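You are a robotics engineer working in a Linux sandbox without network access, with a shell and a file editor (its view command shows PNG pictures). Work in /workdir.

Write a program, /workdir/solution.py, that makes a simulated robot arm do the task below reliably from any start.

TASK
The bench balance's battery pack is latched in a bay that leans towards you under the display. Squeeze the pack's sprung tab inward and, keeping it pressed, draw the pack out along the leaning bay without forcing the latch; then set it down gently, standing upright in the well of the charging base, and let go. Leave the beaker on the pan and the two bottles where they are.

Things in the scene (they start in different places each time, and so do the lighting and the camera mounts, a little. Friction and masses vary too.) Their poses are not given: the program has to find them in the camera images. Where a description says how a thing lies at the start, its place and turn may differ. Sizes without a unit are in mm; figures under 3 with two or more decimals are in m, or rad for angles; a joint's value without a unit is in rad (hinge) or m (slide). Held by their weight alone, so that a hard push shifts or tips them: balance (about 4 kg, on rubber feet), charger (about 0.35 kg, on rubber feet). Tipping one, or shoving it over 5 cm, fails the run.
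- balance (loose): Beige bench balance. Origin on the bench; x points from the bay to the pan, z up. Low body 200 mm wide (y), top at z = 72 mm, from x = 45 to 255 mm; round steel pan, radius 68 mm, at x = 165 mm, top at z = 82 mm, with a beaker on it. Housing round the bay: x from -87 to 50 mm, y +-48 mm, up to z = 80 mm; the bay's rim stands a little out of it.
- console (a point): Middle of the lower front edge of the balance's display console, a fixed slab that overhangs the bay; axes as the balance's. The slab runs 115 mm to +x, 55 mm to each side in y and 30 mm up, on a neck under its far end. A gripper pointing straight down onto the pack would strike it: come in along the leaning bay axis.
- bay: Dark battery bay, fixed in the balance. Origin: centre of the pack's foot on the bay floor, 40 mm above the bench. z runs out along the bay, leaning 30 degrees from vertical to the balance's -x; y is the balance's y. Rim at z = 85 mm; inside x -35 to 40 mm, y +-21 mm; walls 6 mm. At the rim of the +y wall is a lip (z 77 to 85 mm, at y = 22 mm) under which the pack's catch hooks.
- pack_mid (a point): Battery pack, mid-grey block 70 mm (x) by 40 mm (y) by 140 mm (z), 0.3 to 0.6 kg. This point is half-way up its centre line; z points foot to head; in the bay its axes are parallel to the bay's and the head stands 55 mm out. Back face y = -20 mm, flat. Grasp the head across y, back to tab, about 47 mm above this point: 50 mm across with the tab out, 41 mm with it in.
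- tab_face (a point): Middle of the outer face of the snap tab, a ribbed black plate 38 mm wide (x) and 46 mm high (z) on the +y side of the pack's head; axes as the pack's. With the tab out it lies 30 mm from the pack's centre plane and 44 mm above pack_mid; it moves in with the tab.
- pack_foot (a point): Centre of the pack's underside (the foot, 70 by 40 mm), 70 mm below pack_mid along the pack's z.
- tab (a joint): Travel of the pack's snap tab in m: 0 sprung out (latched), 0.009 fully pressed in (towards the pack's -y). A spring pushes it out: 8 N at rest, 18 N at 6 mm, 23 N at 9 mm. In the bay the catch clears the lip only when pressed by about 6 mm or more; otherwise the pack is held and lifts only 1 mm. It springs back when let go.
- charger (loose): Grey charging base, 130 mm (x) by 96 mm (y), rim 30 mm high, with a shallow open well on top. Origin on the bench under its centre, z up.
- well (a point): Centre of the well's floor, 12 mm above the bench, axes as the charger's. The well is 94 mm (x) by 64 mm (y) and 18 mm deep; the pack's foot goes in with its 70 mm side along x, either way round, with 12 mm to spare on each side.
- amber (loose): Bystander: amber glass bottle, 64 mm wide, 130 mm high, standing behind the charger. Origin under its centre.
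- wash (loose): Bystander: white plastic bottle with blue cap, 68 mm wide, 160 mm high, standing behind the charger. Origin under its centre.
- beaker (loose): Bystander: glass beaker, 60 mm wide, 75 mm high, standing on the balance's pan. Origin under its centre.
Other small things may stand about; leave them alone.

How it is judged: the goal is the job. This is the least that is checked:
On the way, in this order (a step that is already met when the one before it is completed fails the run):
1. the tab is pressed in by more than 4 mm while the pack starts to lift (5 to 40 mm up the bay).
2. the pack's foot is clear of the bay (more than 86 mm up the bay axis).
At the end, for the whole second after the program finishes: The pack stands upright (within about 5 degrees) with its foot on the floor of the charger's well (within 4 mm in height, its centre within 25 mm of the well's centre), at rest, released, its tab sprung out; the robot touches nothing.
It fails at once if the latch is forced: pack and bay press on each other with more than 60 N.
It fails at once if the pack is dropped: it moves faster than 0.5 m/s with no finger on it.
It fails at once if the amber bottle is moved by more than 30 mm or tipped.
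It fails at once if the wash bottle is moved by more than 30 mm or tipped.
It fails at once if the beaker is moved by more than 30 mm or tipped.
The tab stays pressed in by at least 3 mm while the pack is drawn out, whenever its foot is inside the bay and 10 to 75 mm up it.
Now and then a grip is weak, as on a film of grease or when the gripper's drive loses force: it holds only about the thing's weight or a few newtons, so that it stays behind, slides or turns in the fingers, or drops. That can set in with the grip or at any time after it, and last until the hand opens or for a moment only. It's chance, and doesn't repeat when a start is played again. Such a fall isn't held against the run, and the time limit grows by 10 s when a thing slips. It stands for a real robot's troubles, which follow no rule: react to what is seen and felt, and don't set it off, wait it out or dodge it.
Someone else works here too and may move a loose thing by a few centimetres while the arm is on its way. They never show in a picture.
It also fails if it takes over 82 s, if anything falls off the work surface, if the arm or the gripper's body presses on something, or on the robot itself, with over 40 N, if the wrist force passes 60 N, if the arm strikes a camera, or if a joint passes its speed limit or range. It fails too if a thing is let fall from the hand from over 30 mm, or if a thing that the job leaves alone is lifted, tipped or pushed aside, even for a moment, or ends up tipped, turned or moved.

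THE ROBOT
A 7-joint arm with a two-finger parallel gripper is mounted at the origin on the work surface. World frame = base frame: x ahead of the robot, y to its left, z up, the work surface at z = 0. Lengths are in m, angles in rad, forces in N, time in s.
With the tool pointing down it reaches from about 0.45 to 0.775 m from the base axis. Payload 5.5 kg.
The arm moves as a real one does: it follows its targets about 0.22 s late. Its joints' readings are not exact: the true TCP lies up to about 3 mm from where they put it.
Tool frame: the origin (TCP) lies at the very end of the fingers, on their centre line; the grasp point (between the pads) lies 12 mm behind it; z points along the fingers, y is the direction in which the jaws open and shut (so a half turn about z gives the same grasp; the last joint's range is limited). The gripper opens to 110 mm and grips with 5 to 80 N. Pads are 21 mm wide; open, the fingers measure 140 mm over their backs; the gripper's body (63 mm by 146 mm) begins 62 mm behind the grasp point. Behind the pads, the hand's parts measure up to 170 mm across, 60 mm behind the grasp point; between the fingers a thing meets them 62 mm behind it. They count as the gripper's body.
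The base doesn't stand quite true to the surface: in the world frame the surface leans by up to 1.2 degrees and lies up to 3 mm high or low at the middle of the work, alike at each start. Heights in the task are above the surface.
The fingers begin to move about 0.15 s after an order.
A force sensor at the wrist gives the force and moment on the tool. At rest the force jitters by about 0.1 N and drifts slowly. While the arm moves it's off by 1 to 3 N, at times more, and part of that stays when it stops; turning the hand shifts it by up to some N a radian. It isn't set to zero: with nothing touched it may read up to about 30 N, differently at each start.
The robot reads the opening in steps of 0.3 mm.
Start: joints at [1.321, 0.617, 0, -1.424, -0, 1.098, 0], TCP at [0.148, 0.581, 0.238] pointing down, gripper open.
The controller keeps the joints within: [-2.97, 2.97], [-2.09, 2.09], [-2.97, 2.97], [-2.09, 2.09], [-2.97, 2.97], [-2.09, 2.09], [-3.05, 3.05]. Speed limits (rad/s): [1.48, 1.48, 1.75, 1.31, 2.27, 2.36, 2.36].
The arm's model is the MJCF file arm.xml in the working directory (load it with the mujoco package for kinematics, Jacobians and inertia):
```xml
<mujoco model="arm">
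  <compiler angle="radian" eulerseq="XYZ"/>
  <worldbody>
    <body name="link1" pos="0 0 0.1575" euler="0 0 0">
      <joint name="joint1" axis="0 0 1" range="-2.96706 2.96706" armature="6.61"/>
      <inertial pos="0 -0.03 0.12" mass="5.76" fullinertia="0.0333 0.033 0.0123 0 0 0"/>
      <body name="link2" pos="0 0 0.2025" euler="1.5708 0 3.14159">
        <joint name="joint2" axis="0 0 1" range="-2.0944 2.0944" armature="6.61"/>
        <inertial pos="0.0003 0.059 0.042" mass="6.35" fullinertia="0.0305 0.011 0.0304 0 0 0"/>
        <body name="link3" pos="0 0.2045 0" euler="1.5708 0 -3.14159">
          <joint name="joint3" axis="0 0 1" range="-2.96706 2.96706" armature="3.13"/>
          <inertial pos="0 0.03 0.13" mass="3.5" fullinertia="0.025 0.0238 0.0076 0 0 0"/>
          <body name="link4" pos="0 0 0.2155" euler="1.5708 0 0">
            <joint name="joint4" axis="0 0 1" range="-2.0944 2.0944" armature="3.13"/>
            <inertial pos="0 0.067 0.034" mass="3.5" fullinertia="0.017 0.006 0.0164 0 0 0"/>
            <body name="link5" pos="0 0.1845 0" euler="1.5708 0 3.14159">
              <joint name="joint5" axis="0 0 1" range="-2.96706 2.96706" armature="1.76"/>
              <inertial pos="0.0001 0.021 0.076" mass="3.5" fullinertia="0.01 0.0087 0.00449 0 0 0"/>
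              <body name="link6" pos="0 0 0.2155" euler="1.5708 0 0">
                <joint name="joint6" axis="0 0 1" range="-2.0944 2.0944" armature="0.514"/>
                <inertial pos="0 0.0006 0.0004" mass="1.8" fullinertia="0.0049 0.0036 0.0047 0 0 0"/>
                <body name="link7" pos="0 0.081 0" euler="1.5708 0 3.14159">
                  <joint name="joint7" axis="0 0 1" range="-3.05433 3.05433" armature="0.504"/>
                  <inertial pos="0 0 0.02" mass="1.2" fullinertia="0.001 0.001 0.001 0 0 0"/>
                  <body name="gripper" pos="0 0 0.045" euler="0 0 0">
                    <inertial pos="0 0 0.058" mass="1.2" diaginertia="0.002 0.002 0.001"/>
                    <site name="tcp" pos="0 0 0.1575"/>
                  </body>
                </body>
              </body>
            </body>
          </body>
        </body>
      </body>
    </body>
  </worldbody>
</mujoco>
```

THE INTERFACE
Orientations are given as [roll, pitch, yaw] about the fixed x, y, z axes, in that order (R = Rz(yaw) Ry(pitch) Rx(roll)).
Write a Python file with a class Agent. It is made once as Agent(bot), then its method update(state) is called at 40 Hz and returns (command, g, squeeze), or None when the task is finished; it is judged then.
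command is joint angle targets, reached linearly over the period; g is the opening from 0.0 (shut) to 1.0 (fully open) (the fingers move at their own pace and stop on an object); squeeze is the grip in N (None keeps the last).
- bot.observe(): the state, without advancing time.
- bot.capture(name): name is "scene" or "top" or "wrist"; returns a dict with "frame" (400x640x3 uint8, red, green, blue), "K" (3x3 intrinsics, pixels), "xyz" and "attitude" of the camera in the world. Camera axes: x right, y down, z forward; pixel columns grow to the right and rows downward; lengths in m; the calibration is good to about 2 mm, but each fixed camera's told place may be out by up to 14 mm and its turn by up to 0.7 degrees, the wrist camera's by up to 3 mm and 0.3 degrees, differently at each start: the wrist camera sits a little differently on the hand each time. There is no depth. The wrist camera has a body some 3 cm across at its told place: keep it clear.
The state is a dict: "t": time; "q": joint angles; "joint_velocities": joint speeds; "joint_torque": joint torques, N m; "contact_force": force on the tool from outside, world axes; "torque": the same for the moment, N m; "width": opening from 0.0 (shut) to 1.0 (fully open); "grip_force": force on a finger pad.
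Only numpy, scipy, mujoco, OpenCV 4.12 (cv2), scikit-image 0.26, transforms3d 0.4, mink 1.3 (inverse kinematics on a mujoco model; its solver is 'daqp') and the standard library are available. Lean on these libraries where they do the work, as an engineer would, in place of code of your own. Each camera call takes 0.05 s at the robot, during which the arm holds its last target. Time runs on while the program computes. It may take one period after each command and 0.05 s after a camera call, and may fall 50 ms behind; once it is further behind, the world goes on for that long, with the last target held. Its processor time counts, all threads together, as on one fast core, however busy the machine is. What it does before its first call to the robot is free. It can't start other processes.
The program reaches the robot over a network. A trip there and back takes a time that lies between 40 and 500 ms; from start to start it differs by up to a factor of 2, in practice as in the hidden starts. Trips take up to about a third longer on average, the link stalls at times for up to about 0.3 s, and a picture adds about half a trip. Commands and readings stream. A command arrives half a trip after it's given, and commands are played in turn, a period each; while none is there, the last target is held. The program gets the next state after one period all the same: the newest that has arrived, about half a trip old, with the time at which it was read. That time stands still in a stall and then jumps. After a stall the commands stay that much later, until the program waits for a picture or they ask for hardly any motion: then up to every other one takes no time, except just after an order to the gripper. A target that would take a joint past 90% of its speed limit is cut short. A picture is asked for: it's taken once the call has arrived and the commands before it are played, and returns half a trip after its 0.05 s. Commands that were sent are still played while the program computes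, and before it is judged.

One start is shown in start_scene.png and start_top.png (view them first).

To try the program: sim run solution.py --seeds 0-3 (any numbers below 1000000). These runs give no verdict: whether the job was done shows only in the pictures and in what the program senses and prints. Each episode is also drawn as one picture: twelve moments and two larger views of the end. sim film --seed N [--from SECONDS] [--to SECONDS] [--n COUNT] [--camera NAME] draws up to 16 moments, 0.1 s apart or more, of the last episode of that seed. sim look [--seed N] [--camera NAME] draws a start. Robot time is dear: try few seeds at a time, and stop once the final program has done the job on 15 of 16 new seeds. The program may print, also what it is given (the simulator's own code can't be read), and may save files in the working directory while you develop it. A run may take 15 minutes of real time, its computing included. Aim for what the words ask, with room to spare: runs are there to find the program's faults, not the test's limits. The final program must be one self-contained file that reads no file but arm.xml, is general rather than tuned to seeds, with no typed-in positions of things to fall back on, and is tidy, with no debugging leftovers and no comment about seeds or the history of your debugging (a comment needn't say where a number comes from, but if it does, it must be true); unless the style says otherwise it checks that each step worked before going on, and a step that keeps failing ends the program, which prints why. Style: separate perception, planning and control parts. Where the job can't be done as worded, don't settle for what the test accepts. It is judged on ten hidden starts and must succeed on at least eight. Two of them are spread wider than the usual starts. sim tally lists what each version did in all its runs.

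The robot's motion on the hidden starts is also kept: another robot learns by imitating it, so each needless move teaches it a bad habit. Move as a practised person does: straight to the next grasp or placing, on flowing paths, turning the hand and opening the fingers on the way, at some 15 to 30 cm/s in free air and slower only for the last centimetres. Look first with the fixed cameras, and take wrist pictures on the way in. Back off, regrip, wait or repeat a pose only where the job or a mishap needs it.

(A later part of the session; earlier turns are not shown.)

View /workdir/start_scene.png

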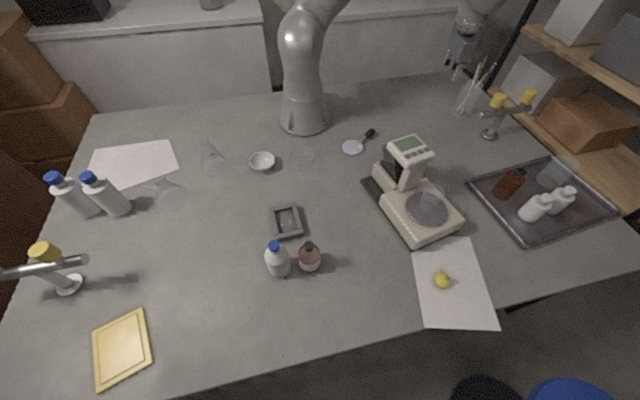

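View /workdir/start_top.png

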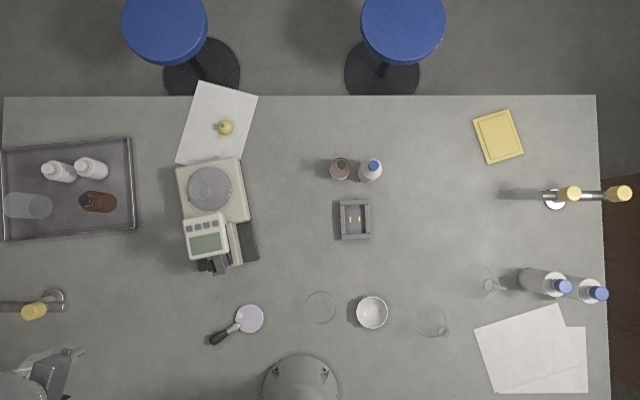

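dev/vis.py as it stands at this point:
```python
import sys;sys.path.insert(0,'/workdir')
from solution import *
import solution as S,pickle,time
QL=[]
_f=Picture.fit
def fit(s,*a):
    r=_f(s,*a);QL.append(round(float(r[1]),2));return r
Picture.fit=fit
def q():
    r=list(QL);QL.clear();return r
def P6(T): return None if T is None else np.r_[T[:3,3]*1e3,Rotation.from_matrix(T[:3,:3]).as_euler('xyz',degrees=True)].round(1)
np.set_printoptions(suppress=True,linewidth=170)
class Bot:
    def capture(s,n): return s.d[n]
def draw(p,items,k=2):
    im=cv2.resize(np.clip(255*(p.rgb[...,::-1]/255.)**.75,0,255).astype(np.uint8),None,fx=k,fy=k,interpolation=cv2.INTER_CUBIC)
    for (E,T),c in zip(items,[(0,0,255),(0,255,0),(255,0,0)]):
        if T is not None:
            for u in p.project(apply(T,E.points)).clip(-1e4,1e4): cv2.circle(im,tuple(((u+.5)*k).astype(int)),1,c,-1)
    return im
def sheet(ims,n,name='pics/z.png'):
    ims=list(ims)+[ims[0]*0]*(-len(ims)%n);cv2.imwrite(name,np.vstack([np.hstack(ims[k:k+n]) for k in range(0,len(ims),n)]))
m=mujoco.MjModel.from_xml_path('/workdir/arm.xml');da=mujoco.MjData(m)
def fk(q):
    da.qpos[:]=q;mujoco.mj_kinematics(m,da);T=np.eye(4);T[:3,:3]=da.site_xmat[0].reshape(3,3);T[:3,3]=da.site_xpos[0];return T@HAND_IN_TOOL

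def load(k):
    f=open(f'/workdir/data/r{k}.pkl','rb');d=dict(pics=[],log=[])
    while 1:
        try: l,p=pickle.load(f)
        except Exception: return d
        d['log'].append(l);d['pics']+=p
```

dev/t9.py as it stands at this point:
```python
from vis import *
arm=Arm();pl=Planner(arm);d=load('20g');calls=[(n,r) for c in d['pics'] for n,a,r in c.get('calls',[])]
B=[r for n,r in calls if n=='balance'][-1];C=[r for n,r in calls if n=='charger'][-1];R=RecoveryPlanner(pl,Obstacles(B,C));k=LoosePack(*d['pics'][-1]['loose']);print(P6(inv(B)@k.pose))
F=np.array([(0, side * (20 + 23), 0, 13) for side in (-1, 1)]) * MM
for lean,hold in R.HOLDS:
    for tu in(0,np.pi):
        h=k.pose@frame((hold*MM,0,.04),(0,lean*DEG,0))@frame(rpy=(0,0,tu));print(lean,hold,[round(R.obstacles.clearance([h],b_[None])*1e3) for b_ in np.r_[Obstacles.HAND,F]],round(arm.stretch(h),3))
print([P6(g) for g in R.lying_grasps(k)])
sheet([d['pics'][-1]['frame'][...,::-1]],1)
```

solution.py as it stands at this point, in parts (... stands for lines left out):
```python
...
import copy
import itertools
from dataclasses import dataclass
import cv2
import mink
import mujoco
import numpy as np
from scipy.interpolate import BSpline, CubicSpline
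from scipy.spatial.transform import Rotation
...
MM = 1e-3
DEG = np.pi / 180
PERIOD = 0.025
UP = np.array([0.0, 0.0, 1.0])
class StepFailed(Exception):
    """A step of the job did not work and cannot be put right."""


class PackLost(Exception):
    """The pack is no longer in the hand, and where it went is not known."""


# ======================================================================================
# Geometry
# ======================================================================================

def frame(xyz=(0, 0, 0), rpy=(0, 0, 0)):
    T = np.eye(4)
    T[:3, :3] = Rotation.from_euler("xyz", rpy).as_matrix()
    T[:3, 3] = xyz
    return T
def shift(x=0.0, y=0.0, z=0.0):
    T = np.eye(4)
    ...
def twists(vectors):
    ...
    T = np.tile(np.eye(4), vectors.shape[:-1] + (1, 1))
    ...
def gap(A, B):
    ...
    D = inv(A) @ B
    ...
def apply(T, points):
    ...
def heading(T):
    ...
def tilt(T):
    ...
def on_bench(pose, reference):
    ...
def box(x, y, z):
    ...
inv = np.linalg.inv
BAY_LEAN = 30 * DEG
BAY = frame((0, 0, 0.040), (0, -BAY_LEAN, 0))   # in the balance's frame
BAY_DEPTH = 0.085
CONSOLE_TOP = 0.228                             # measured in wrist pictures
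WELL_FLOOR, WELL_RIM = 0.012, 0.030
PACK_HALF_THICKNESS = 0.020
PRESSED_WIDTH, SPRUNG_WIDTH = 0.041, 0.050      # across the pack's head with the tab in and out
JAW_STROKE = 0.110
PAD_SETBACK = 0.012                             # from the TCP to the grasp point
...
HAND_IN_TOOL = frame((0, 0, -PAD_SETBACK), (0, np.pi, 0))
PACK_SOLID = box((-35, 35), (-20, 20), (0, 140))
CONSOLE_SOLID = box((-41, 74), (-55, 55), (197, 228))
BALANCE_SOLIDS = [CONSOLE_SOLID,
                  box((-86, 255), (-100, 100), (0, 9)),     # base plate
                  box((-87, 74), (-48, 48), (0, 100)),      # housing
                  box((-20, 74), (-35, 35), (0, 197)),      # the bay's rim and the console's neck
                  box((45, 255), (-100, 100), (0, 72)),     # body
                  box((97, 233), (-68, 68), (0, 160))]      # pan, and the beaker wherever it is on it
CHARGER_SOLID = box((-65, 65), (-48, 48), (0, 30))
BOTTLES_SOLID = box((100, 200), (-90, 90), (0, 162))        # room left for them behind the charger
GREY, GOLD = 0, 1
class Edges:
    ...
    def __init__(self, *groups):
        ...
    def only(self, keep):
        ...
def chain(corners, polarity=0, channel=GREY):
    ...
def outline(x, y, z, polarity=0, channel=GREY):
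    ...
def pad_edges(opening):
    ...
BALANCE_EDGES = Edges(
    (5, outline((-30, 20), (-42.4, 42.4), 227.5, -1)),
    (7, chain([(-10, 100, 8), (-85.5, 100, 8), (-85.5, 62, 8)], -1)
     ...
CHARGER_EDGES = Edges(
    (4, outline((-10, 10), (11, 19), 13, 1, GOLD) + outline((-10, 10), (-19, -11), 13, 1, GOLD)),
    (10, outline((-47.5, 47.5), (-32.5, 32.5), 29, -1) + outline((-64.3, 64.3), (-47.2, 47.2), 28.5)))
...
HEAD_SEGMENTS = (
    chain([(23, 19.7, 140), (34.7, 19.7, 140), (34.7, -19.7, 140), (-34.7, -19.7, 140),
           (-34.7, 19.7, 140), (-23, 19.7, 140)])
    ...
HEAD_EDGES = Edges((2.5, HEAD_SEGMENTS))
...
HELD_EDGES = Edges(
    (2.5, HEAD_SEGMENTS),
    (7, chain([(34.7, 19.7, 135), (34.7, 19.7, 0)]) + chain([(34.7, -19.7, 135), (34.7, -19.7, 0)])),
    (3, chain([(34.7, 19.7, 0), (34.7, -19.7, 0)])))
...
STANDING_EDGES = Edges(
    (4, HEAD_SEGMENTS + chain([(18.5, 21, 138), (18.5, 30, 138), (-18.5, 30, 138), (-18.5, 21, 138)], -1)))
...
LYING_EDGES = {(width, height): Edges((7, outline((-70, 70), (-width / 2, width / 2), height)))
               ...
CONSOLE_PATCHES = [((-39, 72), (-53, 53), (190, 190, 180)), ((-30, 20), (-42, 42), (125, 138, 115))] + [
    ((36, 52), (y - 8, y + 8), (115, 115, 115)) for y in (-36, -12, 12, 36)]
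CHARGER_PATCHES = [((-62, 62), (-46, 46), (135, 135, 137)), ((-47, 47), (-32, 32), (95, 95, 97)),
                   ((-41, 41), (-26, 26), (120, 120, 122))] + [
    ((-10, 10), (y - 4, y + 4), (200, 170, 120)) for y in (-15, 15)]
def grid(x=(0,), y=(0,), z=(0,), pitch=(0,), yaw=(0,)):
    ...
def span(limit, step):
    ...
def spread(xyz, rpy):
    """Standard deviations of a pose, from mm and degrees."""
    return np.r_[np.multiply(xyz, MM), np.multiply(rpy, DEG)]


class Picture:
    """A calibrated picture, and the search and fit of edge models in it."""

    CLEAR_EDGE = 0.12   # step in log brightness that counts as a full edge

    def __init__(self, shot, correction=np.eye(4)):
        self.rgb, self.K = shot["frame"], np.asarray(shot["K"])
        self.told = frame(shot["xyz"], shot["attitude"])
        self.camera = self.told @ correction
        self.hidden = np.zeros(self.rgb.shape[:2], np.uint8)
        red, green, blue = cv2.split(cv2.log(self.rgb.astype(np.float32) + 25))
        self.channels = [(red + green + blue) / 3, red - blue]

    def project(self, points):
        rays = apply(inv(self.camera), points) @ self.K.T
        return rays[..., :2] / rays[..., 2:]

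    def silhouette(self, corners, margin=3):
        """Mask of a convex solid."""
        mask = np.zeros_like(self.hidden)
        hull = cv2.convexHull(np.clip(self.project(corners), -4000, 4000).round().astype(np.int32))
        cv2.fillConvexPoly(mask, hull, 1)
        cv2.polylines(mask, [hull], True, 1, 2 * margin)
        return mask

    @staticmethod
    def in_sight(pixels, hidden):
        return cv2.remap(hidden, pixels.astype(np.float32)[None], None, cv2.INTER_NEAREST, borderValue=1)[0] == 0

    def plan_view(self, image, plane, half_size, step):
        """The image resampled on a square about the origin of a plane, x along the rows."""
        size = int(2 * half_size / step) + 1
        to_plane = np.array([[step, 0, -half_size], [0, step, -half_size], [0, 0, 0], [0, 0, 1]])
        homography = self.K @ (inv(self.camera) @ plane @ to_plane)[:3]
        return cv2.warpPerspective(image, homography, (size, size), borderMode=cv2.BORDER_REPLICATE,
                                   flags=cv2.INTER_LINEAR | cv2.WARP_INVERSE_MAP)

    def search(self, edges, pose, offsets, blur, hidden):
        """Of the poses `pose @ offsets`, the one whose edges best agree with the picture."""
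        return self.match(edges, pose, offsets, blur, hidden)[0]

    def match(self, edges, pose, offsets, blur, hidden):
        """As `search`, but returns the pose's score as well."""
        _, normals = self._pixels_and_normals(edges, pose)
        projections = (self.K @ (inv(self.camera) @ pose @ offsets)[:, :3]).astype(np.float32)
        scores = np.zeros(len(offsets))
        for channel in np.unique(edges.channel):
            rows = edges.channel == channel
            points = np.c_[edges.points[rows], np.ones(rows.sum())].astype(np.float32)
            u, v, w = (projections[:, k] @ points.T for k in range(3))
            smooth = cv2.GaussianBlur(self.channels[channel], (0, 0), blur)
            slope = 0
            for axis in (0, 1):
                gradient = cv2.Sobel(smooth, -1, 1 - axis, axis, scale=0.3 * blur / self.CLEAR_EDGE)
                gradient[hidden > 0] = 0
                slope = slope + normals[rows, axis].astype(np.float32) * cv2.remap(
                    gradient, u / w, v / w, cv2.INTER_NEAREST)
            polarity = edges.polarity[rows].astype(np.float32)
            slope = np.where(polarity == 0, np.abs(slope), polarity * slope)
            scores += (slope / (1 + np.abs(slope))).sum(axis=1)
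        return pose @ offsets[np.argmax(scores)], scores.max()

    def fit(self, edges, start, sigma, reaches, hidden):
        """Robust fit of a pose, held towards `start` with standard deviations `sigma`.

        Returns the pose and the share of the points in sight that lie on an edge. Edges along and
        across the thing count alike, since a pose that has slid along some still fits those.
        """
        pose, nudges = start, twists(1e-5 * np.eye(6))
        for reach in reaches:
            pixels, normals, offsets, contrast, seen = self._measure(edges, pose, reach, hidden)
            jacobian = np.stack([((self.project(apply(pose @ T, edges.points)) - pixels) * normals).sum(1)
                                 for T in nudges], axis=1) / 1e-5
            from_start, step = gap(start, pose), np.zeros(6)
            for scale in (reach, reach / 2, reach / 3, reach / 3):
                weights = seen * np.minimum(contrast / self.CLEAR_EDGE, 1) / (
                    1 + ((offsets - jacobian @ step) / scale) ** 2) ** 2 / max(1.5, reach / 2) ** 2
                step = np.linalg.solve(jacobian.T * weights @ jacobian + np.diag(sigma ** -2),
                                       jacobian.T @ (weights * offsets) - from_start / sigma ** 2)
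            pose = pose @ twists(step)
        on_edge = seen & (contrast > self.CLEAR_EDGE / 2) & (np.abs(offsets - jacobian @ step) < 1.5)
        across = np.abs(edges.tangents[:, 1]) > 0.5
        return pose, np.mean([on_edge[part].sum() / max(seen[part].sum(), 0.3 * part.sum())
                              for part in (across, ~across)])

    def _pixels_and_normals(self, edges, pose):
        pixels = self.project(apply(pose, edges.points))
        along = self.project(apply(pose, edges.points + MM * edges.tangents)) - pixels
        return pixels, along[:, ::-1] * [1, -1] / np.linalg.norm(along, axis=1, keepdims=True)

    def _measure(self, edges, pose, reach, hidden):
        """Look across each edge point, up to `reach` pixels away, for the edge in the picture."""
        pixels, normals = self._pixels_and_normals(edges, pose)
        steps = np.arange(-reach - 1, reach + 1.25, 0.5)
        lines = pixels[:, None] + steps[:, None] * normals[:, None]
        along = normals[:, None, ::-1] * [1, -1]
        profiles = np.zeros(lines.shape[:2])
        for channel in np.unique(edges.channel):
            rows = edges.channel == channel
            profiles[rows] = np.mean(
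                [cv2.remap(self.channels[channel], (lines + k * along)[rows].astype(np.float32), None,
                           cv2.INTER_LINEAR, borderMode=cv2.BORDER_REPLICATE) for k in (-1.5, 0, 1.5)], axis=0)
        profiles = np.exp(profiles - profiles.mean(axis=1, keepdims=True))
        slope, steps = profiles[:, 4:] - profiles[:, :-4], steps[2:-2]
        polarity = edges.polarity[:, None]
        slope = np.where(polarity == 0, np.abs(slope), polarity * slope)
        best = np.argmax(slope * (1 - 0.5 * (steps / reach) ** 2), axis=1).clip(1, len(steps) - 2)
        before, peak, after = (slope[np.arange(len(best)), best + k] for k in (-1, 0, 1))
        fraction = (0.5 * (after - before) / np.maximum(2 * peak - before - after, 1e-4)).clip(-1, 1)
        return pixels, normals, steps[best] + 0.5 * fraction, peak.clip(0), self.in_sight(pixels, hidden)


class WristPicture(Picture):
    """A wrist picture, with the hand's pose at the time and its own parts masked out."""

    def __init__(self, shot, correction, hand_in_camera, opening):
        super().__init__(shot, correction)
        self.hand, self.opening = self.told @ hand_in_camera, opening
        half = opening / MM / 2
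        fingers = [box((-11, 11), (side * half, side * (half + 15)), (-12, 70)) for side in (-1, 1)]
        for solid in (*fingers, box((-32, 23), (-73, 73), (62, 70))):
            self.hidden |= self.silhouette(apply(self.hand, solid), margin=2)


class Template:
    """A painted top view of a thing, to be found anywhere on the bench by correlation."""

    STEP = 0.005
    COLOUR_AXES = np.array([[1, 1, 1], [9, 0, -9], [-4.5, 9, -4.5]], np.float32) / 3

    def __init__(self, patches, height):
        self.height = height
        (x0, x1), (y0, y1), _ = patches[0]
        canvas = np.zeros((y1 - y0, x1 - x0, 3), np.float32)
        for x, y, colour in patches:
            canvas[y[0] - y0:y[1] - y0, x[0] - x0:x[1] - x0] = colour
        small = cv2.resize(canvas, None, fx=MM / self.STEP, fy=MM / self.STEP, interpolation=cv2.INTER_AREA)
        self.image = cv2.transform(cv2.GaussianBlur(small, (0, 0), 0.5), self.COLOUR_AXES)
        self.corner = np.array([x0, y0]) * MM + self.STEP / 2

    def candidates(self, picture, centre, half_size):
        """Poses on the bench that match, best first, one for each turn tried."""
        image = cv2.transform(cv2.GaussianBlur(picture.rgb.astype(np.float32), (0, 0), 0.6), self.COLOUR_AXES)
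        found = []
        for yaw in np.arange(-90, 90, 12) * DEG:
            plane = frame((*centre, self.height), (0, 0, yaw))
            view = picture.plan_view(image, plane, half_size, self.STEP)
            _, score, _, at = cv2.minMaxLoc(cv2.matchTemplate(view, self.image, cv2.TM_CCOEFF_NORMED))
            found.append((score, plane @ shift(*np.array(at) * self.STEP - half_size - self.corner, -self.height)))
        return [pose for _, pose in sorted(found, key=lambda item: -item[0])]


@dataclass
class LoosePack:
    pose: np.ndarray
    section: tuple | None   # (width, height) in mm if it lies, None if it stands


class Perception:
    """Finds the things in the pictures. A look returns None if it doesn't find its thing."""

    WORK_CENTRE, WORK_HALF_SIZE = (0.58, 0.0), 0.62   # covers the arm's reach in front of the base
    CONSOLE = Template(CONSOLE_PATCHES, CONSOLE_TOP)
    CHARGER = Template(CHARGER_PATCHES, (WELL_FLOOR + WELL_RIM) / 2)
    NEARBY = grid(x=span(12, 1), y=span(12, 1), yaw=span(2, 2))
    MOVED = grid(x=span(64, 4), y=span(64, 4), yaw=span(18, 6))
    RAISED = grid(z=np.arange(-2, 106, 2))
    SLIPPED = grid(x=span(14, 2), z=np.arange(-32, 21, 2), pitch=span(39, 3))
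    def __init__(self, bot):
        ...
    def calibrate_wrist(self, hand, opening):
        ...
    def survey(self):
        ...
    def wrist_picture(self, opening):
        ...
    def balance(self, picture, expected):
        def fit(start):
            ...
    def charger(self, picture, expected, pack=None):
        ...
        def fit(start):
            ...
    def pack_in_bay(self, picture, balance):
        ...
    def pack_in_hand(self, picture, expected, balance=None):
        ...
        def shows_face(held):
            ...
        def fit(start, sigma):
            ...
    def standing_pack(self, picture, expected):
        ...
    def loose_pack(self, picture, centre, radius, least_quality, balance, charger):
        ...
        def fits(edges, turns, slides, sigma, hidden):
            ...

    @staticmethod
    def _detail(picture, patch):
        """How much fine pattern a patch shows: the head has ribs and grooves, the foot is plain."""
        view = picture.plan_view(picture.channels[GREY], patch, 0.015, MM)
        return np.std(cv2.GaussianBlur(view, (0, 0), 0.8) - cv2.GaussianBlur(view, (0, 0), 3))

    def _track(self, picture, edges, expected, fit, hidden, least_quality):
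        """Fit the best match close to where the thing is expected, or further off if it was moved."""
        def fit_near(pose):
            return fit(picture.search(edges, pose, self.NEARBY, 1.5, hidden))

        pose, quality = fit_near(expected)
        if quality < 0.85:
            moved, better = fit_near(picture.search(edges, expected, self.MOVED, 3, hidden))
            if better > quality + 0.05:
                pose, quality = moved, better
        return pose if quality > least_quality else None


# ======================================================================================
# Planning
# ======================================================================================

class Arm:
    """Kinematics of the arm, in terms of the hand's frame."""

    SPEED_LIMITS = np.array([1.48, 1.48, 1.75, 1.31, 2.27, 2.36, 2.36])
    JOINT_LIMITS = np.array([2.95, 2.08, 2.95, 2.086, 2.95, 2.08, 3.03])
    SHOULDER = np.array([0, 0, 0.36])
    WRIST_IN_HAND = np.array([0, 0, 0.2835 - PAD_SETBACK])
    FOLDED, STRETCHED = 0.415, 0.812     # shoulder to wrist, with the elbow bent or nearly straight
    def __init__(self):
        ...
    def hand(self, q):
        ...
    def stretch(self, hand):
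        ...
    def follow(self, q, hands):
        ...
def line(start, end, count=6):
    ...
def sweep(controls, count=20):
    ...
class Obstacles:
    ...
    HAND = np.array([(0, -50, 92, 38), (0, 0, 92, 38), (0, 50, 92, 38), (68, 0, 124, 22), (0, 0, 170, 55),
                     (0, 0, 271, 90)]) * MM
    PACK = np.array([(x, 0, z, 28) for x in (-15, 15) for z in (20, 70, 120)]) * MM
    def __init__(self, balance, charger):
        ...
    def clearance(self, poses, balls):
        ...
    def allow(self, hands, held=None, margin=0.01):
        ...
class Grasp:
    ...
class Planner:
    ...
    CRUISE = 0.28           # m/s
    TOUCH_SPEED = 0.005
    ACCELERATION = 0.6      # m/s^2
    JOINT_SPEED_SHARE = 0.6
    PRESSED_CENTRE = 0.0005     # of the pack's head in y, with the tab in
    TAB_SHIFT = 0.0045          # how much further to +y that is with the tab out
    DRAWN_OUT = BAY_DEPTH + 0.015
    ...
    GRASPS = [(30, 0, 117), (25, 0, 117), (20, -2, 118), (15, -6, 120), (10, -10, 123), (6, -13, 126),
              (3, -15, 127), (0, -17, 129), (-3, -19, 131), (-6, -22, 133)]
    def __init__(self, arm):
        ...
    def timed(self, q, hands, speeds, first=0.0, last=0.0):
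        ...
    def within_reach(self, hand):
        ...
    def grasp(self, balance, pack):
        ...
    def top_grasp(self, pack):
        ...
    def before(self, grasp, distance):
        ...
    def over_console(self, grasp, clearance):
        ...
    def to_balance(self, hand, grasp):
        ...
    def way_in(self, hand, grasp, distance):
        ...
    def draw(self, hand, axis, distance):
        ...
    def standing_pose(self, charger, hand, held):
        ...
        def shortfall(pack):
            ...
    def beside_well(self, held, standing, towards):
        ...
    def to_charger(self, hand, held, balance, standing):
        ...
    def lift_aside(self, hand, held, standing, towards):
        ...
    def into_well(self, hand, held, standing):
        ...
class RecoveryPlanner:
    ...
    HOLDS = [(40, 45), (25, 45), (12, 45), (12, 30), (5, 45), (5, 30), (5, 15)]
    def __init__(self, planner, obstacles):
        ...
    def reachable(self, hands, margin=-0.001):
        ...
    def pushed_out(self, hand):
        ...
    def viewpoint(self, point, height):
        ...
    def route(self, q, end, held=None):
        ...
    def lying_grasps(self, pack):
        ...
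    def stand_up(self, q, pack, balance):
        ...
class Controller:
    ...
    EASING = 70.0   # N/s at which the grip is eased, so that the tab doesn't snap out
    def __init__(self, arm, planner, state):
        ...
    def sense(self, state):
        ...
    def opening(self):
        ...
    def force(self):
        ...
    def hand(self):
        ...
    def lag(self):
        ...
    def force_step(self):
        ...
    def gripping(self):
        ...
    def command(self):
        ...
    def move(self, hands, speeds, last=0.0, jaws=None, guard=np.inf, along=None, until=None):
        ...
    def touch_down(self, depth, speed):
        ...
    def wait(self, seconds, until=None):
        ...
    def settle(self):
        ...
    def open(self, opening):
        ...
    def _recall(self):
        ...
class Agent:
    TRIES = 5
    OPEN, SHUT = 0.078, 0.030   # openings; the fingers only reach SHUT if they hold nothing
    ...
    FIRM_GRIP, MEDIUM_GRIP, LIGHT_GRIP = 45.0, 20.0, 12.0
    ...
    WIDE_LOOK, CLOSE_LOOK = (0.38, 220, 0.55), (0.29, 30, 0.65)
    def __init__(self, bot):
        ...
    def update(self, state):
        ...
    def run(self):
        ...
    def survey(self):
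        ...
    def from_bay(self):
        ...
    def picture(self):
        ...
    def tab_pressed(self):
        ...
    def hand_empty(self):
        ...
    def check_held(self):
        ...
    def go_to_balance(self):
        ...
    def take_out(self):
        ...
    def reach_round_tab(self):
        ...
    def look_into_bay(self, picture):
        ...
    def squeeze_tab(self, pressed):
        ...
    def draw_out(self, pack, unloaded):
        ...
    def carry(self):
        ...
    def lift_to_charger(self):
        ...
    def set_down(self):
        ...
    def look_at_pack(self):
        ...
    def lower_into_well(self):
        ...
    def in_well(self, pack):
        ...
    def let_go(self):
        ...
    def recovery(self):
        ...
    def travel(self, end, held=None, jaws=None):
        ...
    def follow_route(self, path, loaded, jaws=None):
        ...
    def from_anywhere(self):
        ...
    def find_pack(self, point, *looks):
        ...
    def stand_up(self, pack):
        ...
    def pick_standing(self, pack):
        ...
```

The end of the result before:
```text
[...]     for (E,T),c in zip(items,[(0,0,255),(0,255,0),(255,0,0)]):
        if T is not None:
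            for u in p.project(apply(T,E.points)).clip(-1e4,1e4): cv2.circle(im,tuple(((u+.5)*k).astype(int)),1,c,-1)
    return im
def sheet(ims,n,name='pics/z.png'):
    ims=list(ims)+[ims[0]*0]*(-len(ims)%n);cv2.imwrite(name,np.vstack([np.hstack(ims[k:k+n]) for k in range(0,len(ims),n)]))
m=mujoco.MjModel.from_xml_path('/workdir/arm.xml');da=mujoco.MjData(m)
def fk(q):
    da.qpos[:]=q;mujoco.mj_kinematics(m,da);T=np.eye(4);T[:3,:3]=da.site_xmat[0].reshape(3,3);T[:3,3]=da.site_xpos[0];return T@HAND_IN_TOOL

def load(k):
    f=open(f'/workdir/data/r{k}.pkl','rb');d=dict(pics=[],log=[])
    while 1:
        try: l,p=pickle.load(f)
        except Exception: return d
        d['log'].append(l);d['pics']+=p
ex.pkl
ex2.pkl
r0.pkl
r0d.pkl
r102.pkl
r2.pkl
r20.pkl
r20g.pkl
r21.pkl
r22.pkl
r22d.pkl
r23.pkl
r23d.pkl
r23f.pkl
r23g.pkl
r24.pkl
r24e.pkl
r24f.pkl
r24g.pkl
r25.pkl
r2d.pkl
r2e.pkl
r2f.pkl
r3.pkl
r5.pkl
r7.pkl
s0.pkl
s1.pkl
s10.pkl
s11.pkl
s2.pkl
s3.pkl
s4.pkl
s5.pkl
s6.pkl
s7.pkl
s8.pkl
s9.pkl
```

```bash
cd /workdir && cat > dev/t9.py <<'E'
from vis import *
see=Perception(None)
for k in '0 5 7 20 21 22 23 24 25 102 23g 24g 20g'.split():
    d=load(k);out=[]
    for c in d['pics']:
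        cs=[x for x in c.get('calls',[]) if x[0]=='balance' and x[2] is not None]
        if not cs: continue
        p=WristPicture(c,c['corr'],c['hic'],c['w']*.11);q()
        r=see.pack_in_bay(p,cs[0][2]);out.append(q()[-1])
    print(k,out)
E
python dev/t9.py
```

```text
0 [0.85, 0.87]
5 [0.84, 1.0]
7 [0.87, 0.98]
20 [0.85, 0.89]
21 [0.82, 0.94, 0.98, 1.0, 0.97, 0.98]
22 [0.85, 0.97]
23 [0.88, 0.98]
24 [0.87, 0.87]
25 [0.51, 0.49]
102 [0.8, 0.96]
23g [0.88, 0.94]
24g [0.89, 0.88]
20g [0.89, 0.86]
```

```bash
cd /workdir && cat > dev/t10.py <<'E'
from vis import *
see=Perception(None);rng=np.random.default_rng(1)
for k in '0 5 7 20 21 22 23 24 25 102'.split():
    d=load(k)
    for c in [c for c in d['pics'] if any(x[0]=='balance' for x in c.get('calls',[]))][:2]:
        x=[x for x in c['calls'] if x[0]=='balance'][0]
        p=WristPicture(c,c['corr'],c['hic'],c['w']*.11);ref=see.balance(p,x[1][0]);out=[];e=[]
        for i in range(25):
            n=dict(c,frame=(c['frame']+rng.normal(0,2,c['frame'].shape)).clip(0,255).astype(np.uint8));p=WristPicture(n,c['corr'],c['hic'],c['w']*.11)
            b=see.balance(p,x[1][0]@frame(rng.normal(0,1,3)*[.003,.003,0],(0,0,rng.normal(0,.015))));q()
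            if b is None: out.append(0);continue
            r=see.pack_in_bay(p,b);out.append(q()[-1]);e.append(np.abs(gap(ref@BAY@shift(z=.12),b@BAY@shift(z=.12))[:3]).max()*1e3)
        print(k,c['t'].__round__(1),np.sort(out)[[0,1,2,12]],np.sort(e)[[12,-2,-1]].round(1))
E
python dev/t10.py; sim film --seed 101 --help | head -20
```

```text
0 2.7 [0.83 0.83 0.84 0.85] [0.  0.  0.1]
0 3.7 [0.86 0.86 0.86 0.87] [0. 0. 0.]
5 4.4 [0.84 0.84 0.84 0.84] [0. 0. 0.]
5 5.2 [1. 1. 1. 1.] [0. 0. 0.]
7 4.8 [0.87 0.87 0.87 0.87] [0. 0. 0.]
7 5.6 [0.94 0.94 0.96 0.98] [0. 0. 0.]
20 4.8 [0.83 0.83 0.84 0.84] [0. 0. 0.]
20 5.8 [0.88 0.88 0.88 0.89] [0. 0. 0.]
21 2.5 [0.81 0.81 0.81 0.82] [0. 0. 0.]
21 3.4 [0.94 0.94 0.94 0.94] [0. 0. 0.]
22 4.2 [0.83 0.83 0.83 0.85] [0. 0. 0.]
22 5.0 [0.97 0.97 0.97 0.97] [0. 0. 0.]
23 2.7 [0.87 0.87 0.87 0.88] [0. 0. 0.]
23 3.6 [0.98 0.98 0.98 0.99] [0. 0. 0.]
24 5.0 [0.86 0.86 0.87 0.88] [0.  0.  0.1]
24 6.0 [0.87 0.87 0.87 0.87] [1.1 1.1 1.1]
25 2.9 [0.88 0.88 0.88 0.88] [0.1 0.5 0.5]
25 3.8 [0.47 0.48 0.48 0.99] [0.  6.9 6.9]
102 2.4 [0.79 0.79 0.79 0.8 ] [0. 0. 0.]
102 3.3 [0.93 0.94 0.95 0.96] [0. 0. 0.]
usage: sim film [-h] [--seed SEED] [--from START] [--to STOP] [--n N]
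                [--camera CAMERA]

options:
  -h, --help       show this help message and exit
  --seed SEED
  --from START
  --to STOP
  --n N
  --camera CAMERA
```

```bash
cd /workdir && cat > dev/t10.py <<'E'
from vis import *
see=Perception(None);rng=np.random.default_rng(1);ims=[];tot=bad=0;t0=time.time()
for k in '0 5 7 20 21 22 23 24 25 102'.split():
    d=load(k)
    for j,c in enumerate([c for c in d['pics'] if any(x[0]=='balance' for x in c.get('calls',[]))][:2]):
        x=[x for x in c['calls'] if x[0]=='balance'][0]
        p=WristPicture(c,c['corr'],c['hic'],c['w']*.11);out=[];B=[];QB=[]
        for i in range(30):
            n=dict(c,frame=(c['frame']+rng.normal(0,2,c['frame'].shape)).clip(0,255).astype(np.uint8));p=WristPicture(n,c['corr'],c['hic'],c['w']*.11)
            s=[.008,.008,.003] if j==0 else [.002,.002,.002]
            q();b=see.balance(p,x[1][0]@frame(rng.normal(0,1,3)*s,rng.normal(0,1,3)*[.004,.004,.02 if j==0 else .005]));QB.append(q());B.append(b)
            if b is None: out.append(0);continue
            r=see.pack_in_bay(p,b);out.append(q()[-1])
        ref=B[np.argmax(out)];e=np.array([99 if b is None else np.abs(gap(ref@BAY@shift(z=.12),b@BAY@shift(z=.12))[:3]).max()*1e3 for b in B])
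        tot+=30;bad+=(np.array(out)<.66).sum()
        print(k,round(c['t'],1),np.sort(out)[[0,1,2,15]],np.sort(e)[[15,-2,-1]].round(1),'good',QB[np.argmax(out)],'worst',QB[np.argmin(out)])
        if min(out)<.66 and B[np.argmin(out)] is not None: ims.append(draw(p,[(BALANCE_EDGES,B[np.argmin(out)]),(BALANCE_EDGES,ref)])[:,200:1100])
print(bad,tot,(time.time()-t0)/tot)
if ims: sheet(ims[:4],2)
E
python dev/t10.py
```

```text
0 2.7 [0.83 0.83 0.84 0.85] [0.  0.2 0.3] good [0.96] worst [0.96]
0 3.7 [0.86 0.86 0.86 0.87] [1.4 1.5 1.5] good [0.93] worst [1.0]
5 4.4 [0.84 0.84 0.84 0.84] [4.7 4.8 4.8] good [0.84, 0.84] worst [0.98]
5 5.2 [0.   0.   0.15 1.  ] [ 0.6 99.  99. ] good [1.0] worst [0.5, 0.5]
7 4.8 [0.87 0.87 0.87 0.87] [0.  0.1 0.1] good [0.91] worst [0.92]
7 5.6 [0.94 0.94 0.96 0.98] [0. 0. 0.] good [0.98] worst [0.98]
20 4.8 [0.84 0.84 0.84 0.85] [0.  0.1 0.1] good [1.0] worst [0.77, 1.0]
20 5.8 [0.88 0.89 0.89 0.9 ] [0.  0.1 0.1] good [1.0] worst [1.0]
21 2.5 [0.76 0.77 0.77 0.82] [0.  2.2 2.4] good [0.95] worst [0.52, 0.98]
21 3.4 [0.94 0.94 0.94 0.94] [0.1 0.1 0.2] good [0.98] worst [0.98]
22 4.2 [0.81 0.83 0.83 0.85] [0.  0.1 0.1] good [0.94] worst [0.93]
22 5.0 [0.4  0.96 0.97 0.97] [0.  1.6 7.2] good [0.98] worst [0.87]
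23 2.7 [0.87 0.87 0.87 0.88] [0.1 0.2 0.2] good [0.93] worst [0.19, 0.93]
23 3.6 [0.98 0.98 0.98 0.99] [0.1 0.1 0.1] good [1.0] worst [1.0]
24 5.0 [0.86 0.86 0.86 0.88] [0.2 0.6 0.7] good [0.95] worst [0.42, 0.95]
24 6.0 [0.86 0.86 0.86 0.87] [0.1 1.2 1.3] good [0.96] worst [0.98]
25 2.9 [0.88 0.88 0.88 0.88] [1.1 1.4 1.5] good [0.37, 0.91] worst [0.8, 0.89]
25 3.8 [0.42 0.47 0.49 0.99] [0.  6.9 8.2] good [0.93] worst [0.84, 0.84]
102 2.4 [0.62 0.63 0.65 0.8 ] [2.4 2.5 2.5] good [1.0] worst [0.89]
102 3.3 [0.38 0.88 0.89 0.95] [0.1 1.6 7.6] good [0.94] worst [0.89]
16 600 0.04334112087885539
```

View /workdir/pics/z.png

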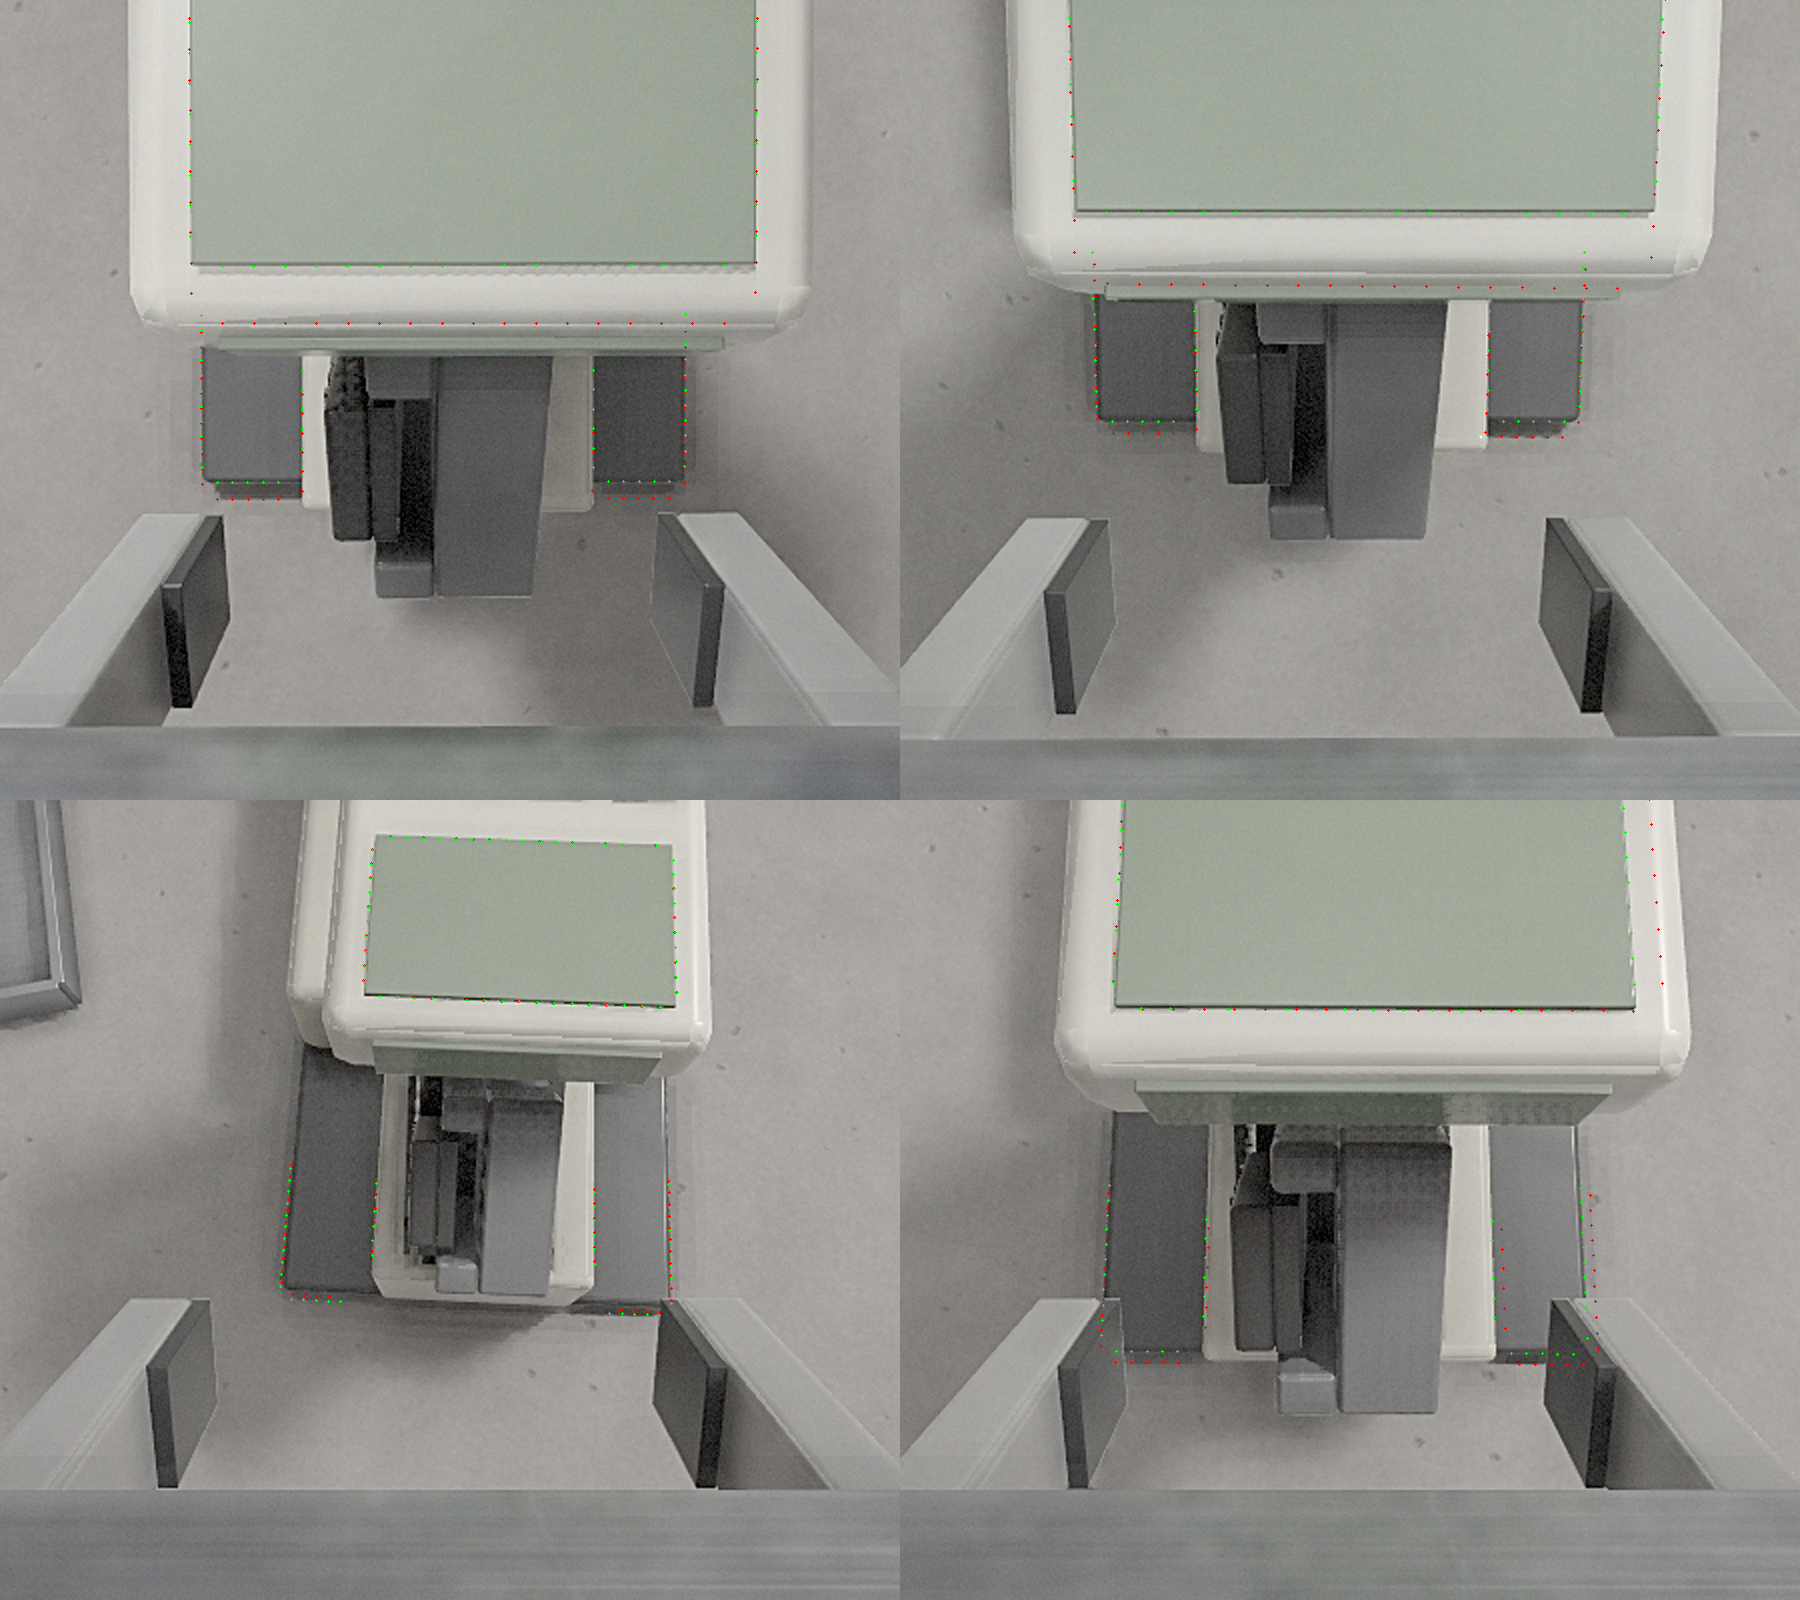

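```bash
cd /workdir && cp solution.py dev/v44.py && python - <<'E'
s=open('solution.py').read()
old=s[s.index("    def _track("):s.index("# ======================================================================================\n# Planning")]
new='''    def _track(self, picture, edges, expected, fit, hidden, least_quality):
        """Fit the best match close to where the thing is expected, or further off if it was moved."""
        def fit_near(pose):
            starts = [picture.search(edges, pose @ T, self.NEARBY, 1.5, hidden) for T in self.HEIGHTS]
            return max(map(fit, starts), key=lambda found: picture.match(edges, found[0], grid(), 1, hidden)[1])

        pose, quality = fit_near(expected)
        if quality < 0.85:
            moved, better = fit_near(picture.search(edges, expected, self.MOVED, 3, hidden))
            if better > quality + 0.05:
                pose, quality = moved, better
        return pose if quality > least_quality else None


'''
s=s.replace(old,new)
s=s.replace("    MOVED = grid(","    HEIGHTS = grid(z=span(4, 4))\n    MOVED = grid(")
open('solution.py','w').write(s)
E
python dev/t10.py
```

```text
0 2.7 [0.83 0.84 0.84 0.85] [0.1 0.3 0.4] good [0.96, 0.96, 0.96] worst [0.96, 0.96, 0.96]
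0 3.7 [0.85 0.85 0.86 0.87] [0.  0.1 0.1] good [1.0, 1.0, 1.0] worst [1.0, 1.0, 1.0]
5 4.4 [0.84 0.84 0.84 0.84] [0.  0.1 0.1] good [0.98, 0.98, 0.98] worst [0.98, 0.98, 0.98]
5 5.2 [0.17 0.18 1.   1.  ] [0.6 4.2 4.9] good [1.0, 1.0, 0.75] worst [0.47, 1.0, 0.75, 0.16, 0.17, 0.23]
7 4.8 [0.87 0.87 0.87 0.87] [0.1 0.1 0.1] good [0.91, 0.91, 0.91] worst [0.91, 0.92, 0.92]
7 5.6 [0.94 0.94 0.96 0.98] [0. 0. 0.] good [0.84, 0.98, 0.98] worst [0.98, 0.98, 0.86]
20 4.8 [0.84 0.84 0.84 0.85] [0.  0.1 0.1] good [1.0, 1.0, 1.0] worst [0.76, 0.77, 0.77, 1.0, 1.0, 1.0]
20 5.8 [0.88 0.88 0.88 0.9 ] [0.  0.  0.1] good [1.0, 1.0, 1.0] worst [1.0, 1.0, 1.0]
21 2.5 [0.73 0.76 0.77 0.82] [0.1 2.3 2.4] good [0.95, 0.95, 0.95] worst [0.44, 0.45, 0.45, 0.95, 0.95, 0.93]
21 3.4 [0.47 0.94 0.94 0.94] [0.1 0.1 6.4] good [0.98, 0.98, 0.98] worst [0.97, 0.96, 0.96]
22 4.2 [0.81 0.83 0.83 0.85] [0.  0.1 0.1] good [0.94, 0.94, 0.94] worst [0.93, 0.93, 0.76]
22 5.0 [0.39 0.4  0.44 0.97] [0.  7.2 7.2] good [0.98, 0.98, 0.98] worst [0.88, 0.98, 0.98]
23 2.7 [0.87 0.87 0.87 0.88] [0.1 0.2 0.2] good [0.93, 0.93, 0.94] worst [0.92, 0.81, 0.5]
23 3.6 [0.98 0.98 0.98 0.99] [0.  0.1 0.1] good [1.0, 1.0, 1.0] worst [1.0, 1.0, 1.0]
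24 5.0 [0.86 0.87 0.87 0.88] [0.3 0.7 0.8] good [0.95, 0.95, 0.96] worst [0.42, 0.42, 0.41, 0.95, 0.95, 0.95]
24 6.0 [0.86 0.86 0.86 0.87] [0.1 1.3 1.3] good [0.96, 0.96, 0.96] worst [0.98, 0.98, 0.98]
25 2.9 [0.88 0.88 0.88 0.88] [1.1 1.5 1.5] good [0.39, 0.42, 0.42, 0.91, 0.91, 0.91] worst [0.5, 0.8, 0.48, 0.91, 0.89, 0.89]
25 3.8 [0.44 0.49 0.49 0.98] [0.1 7.  7. ] good [0.93, 0.93, 0.93] worst [0.95, 0.93, 0.93]
102 2.4 [0.61 0.62 0.63 0.8 ] [0.2 2.5 2.6] good [0.99, 0.99, 0.93] worst [0.99, 0.95, 0.95]
102 3.3 [0.88 0.89 0.92 0.95] [0.1 1.7 1.7] good [0.96, 0.94, 0.9] worst [1.0, 1.0, 0.89]
27 600 0.07019546627998352
```

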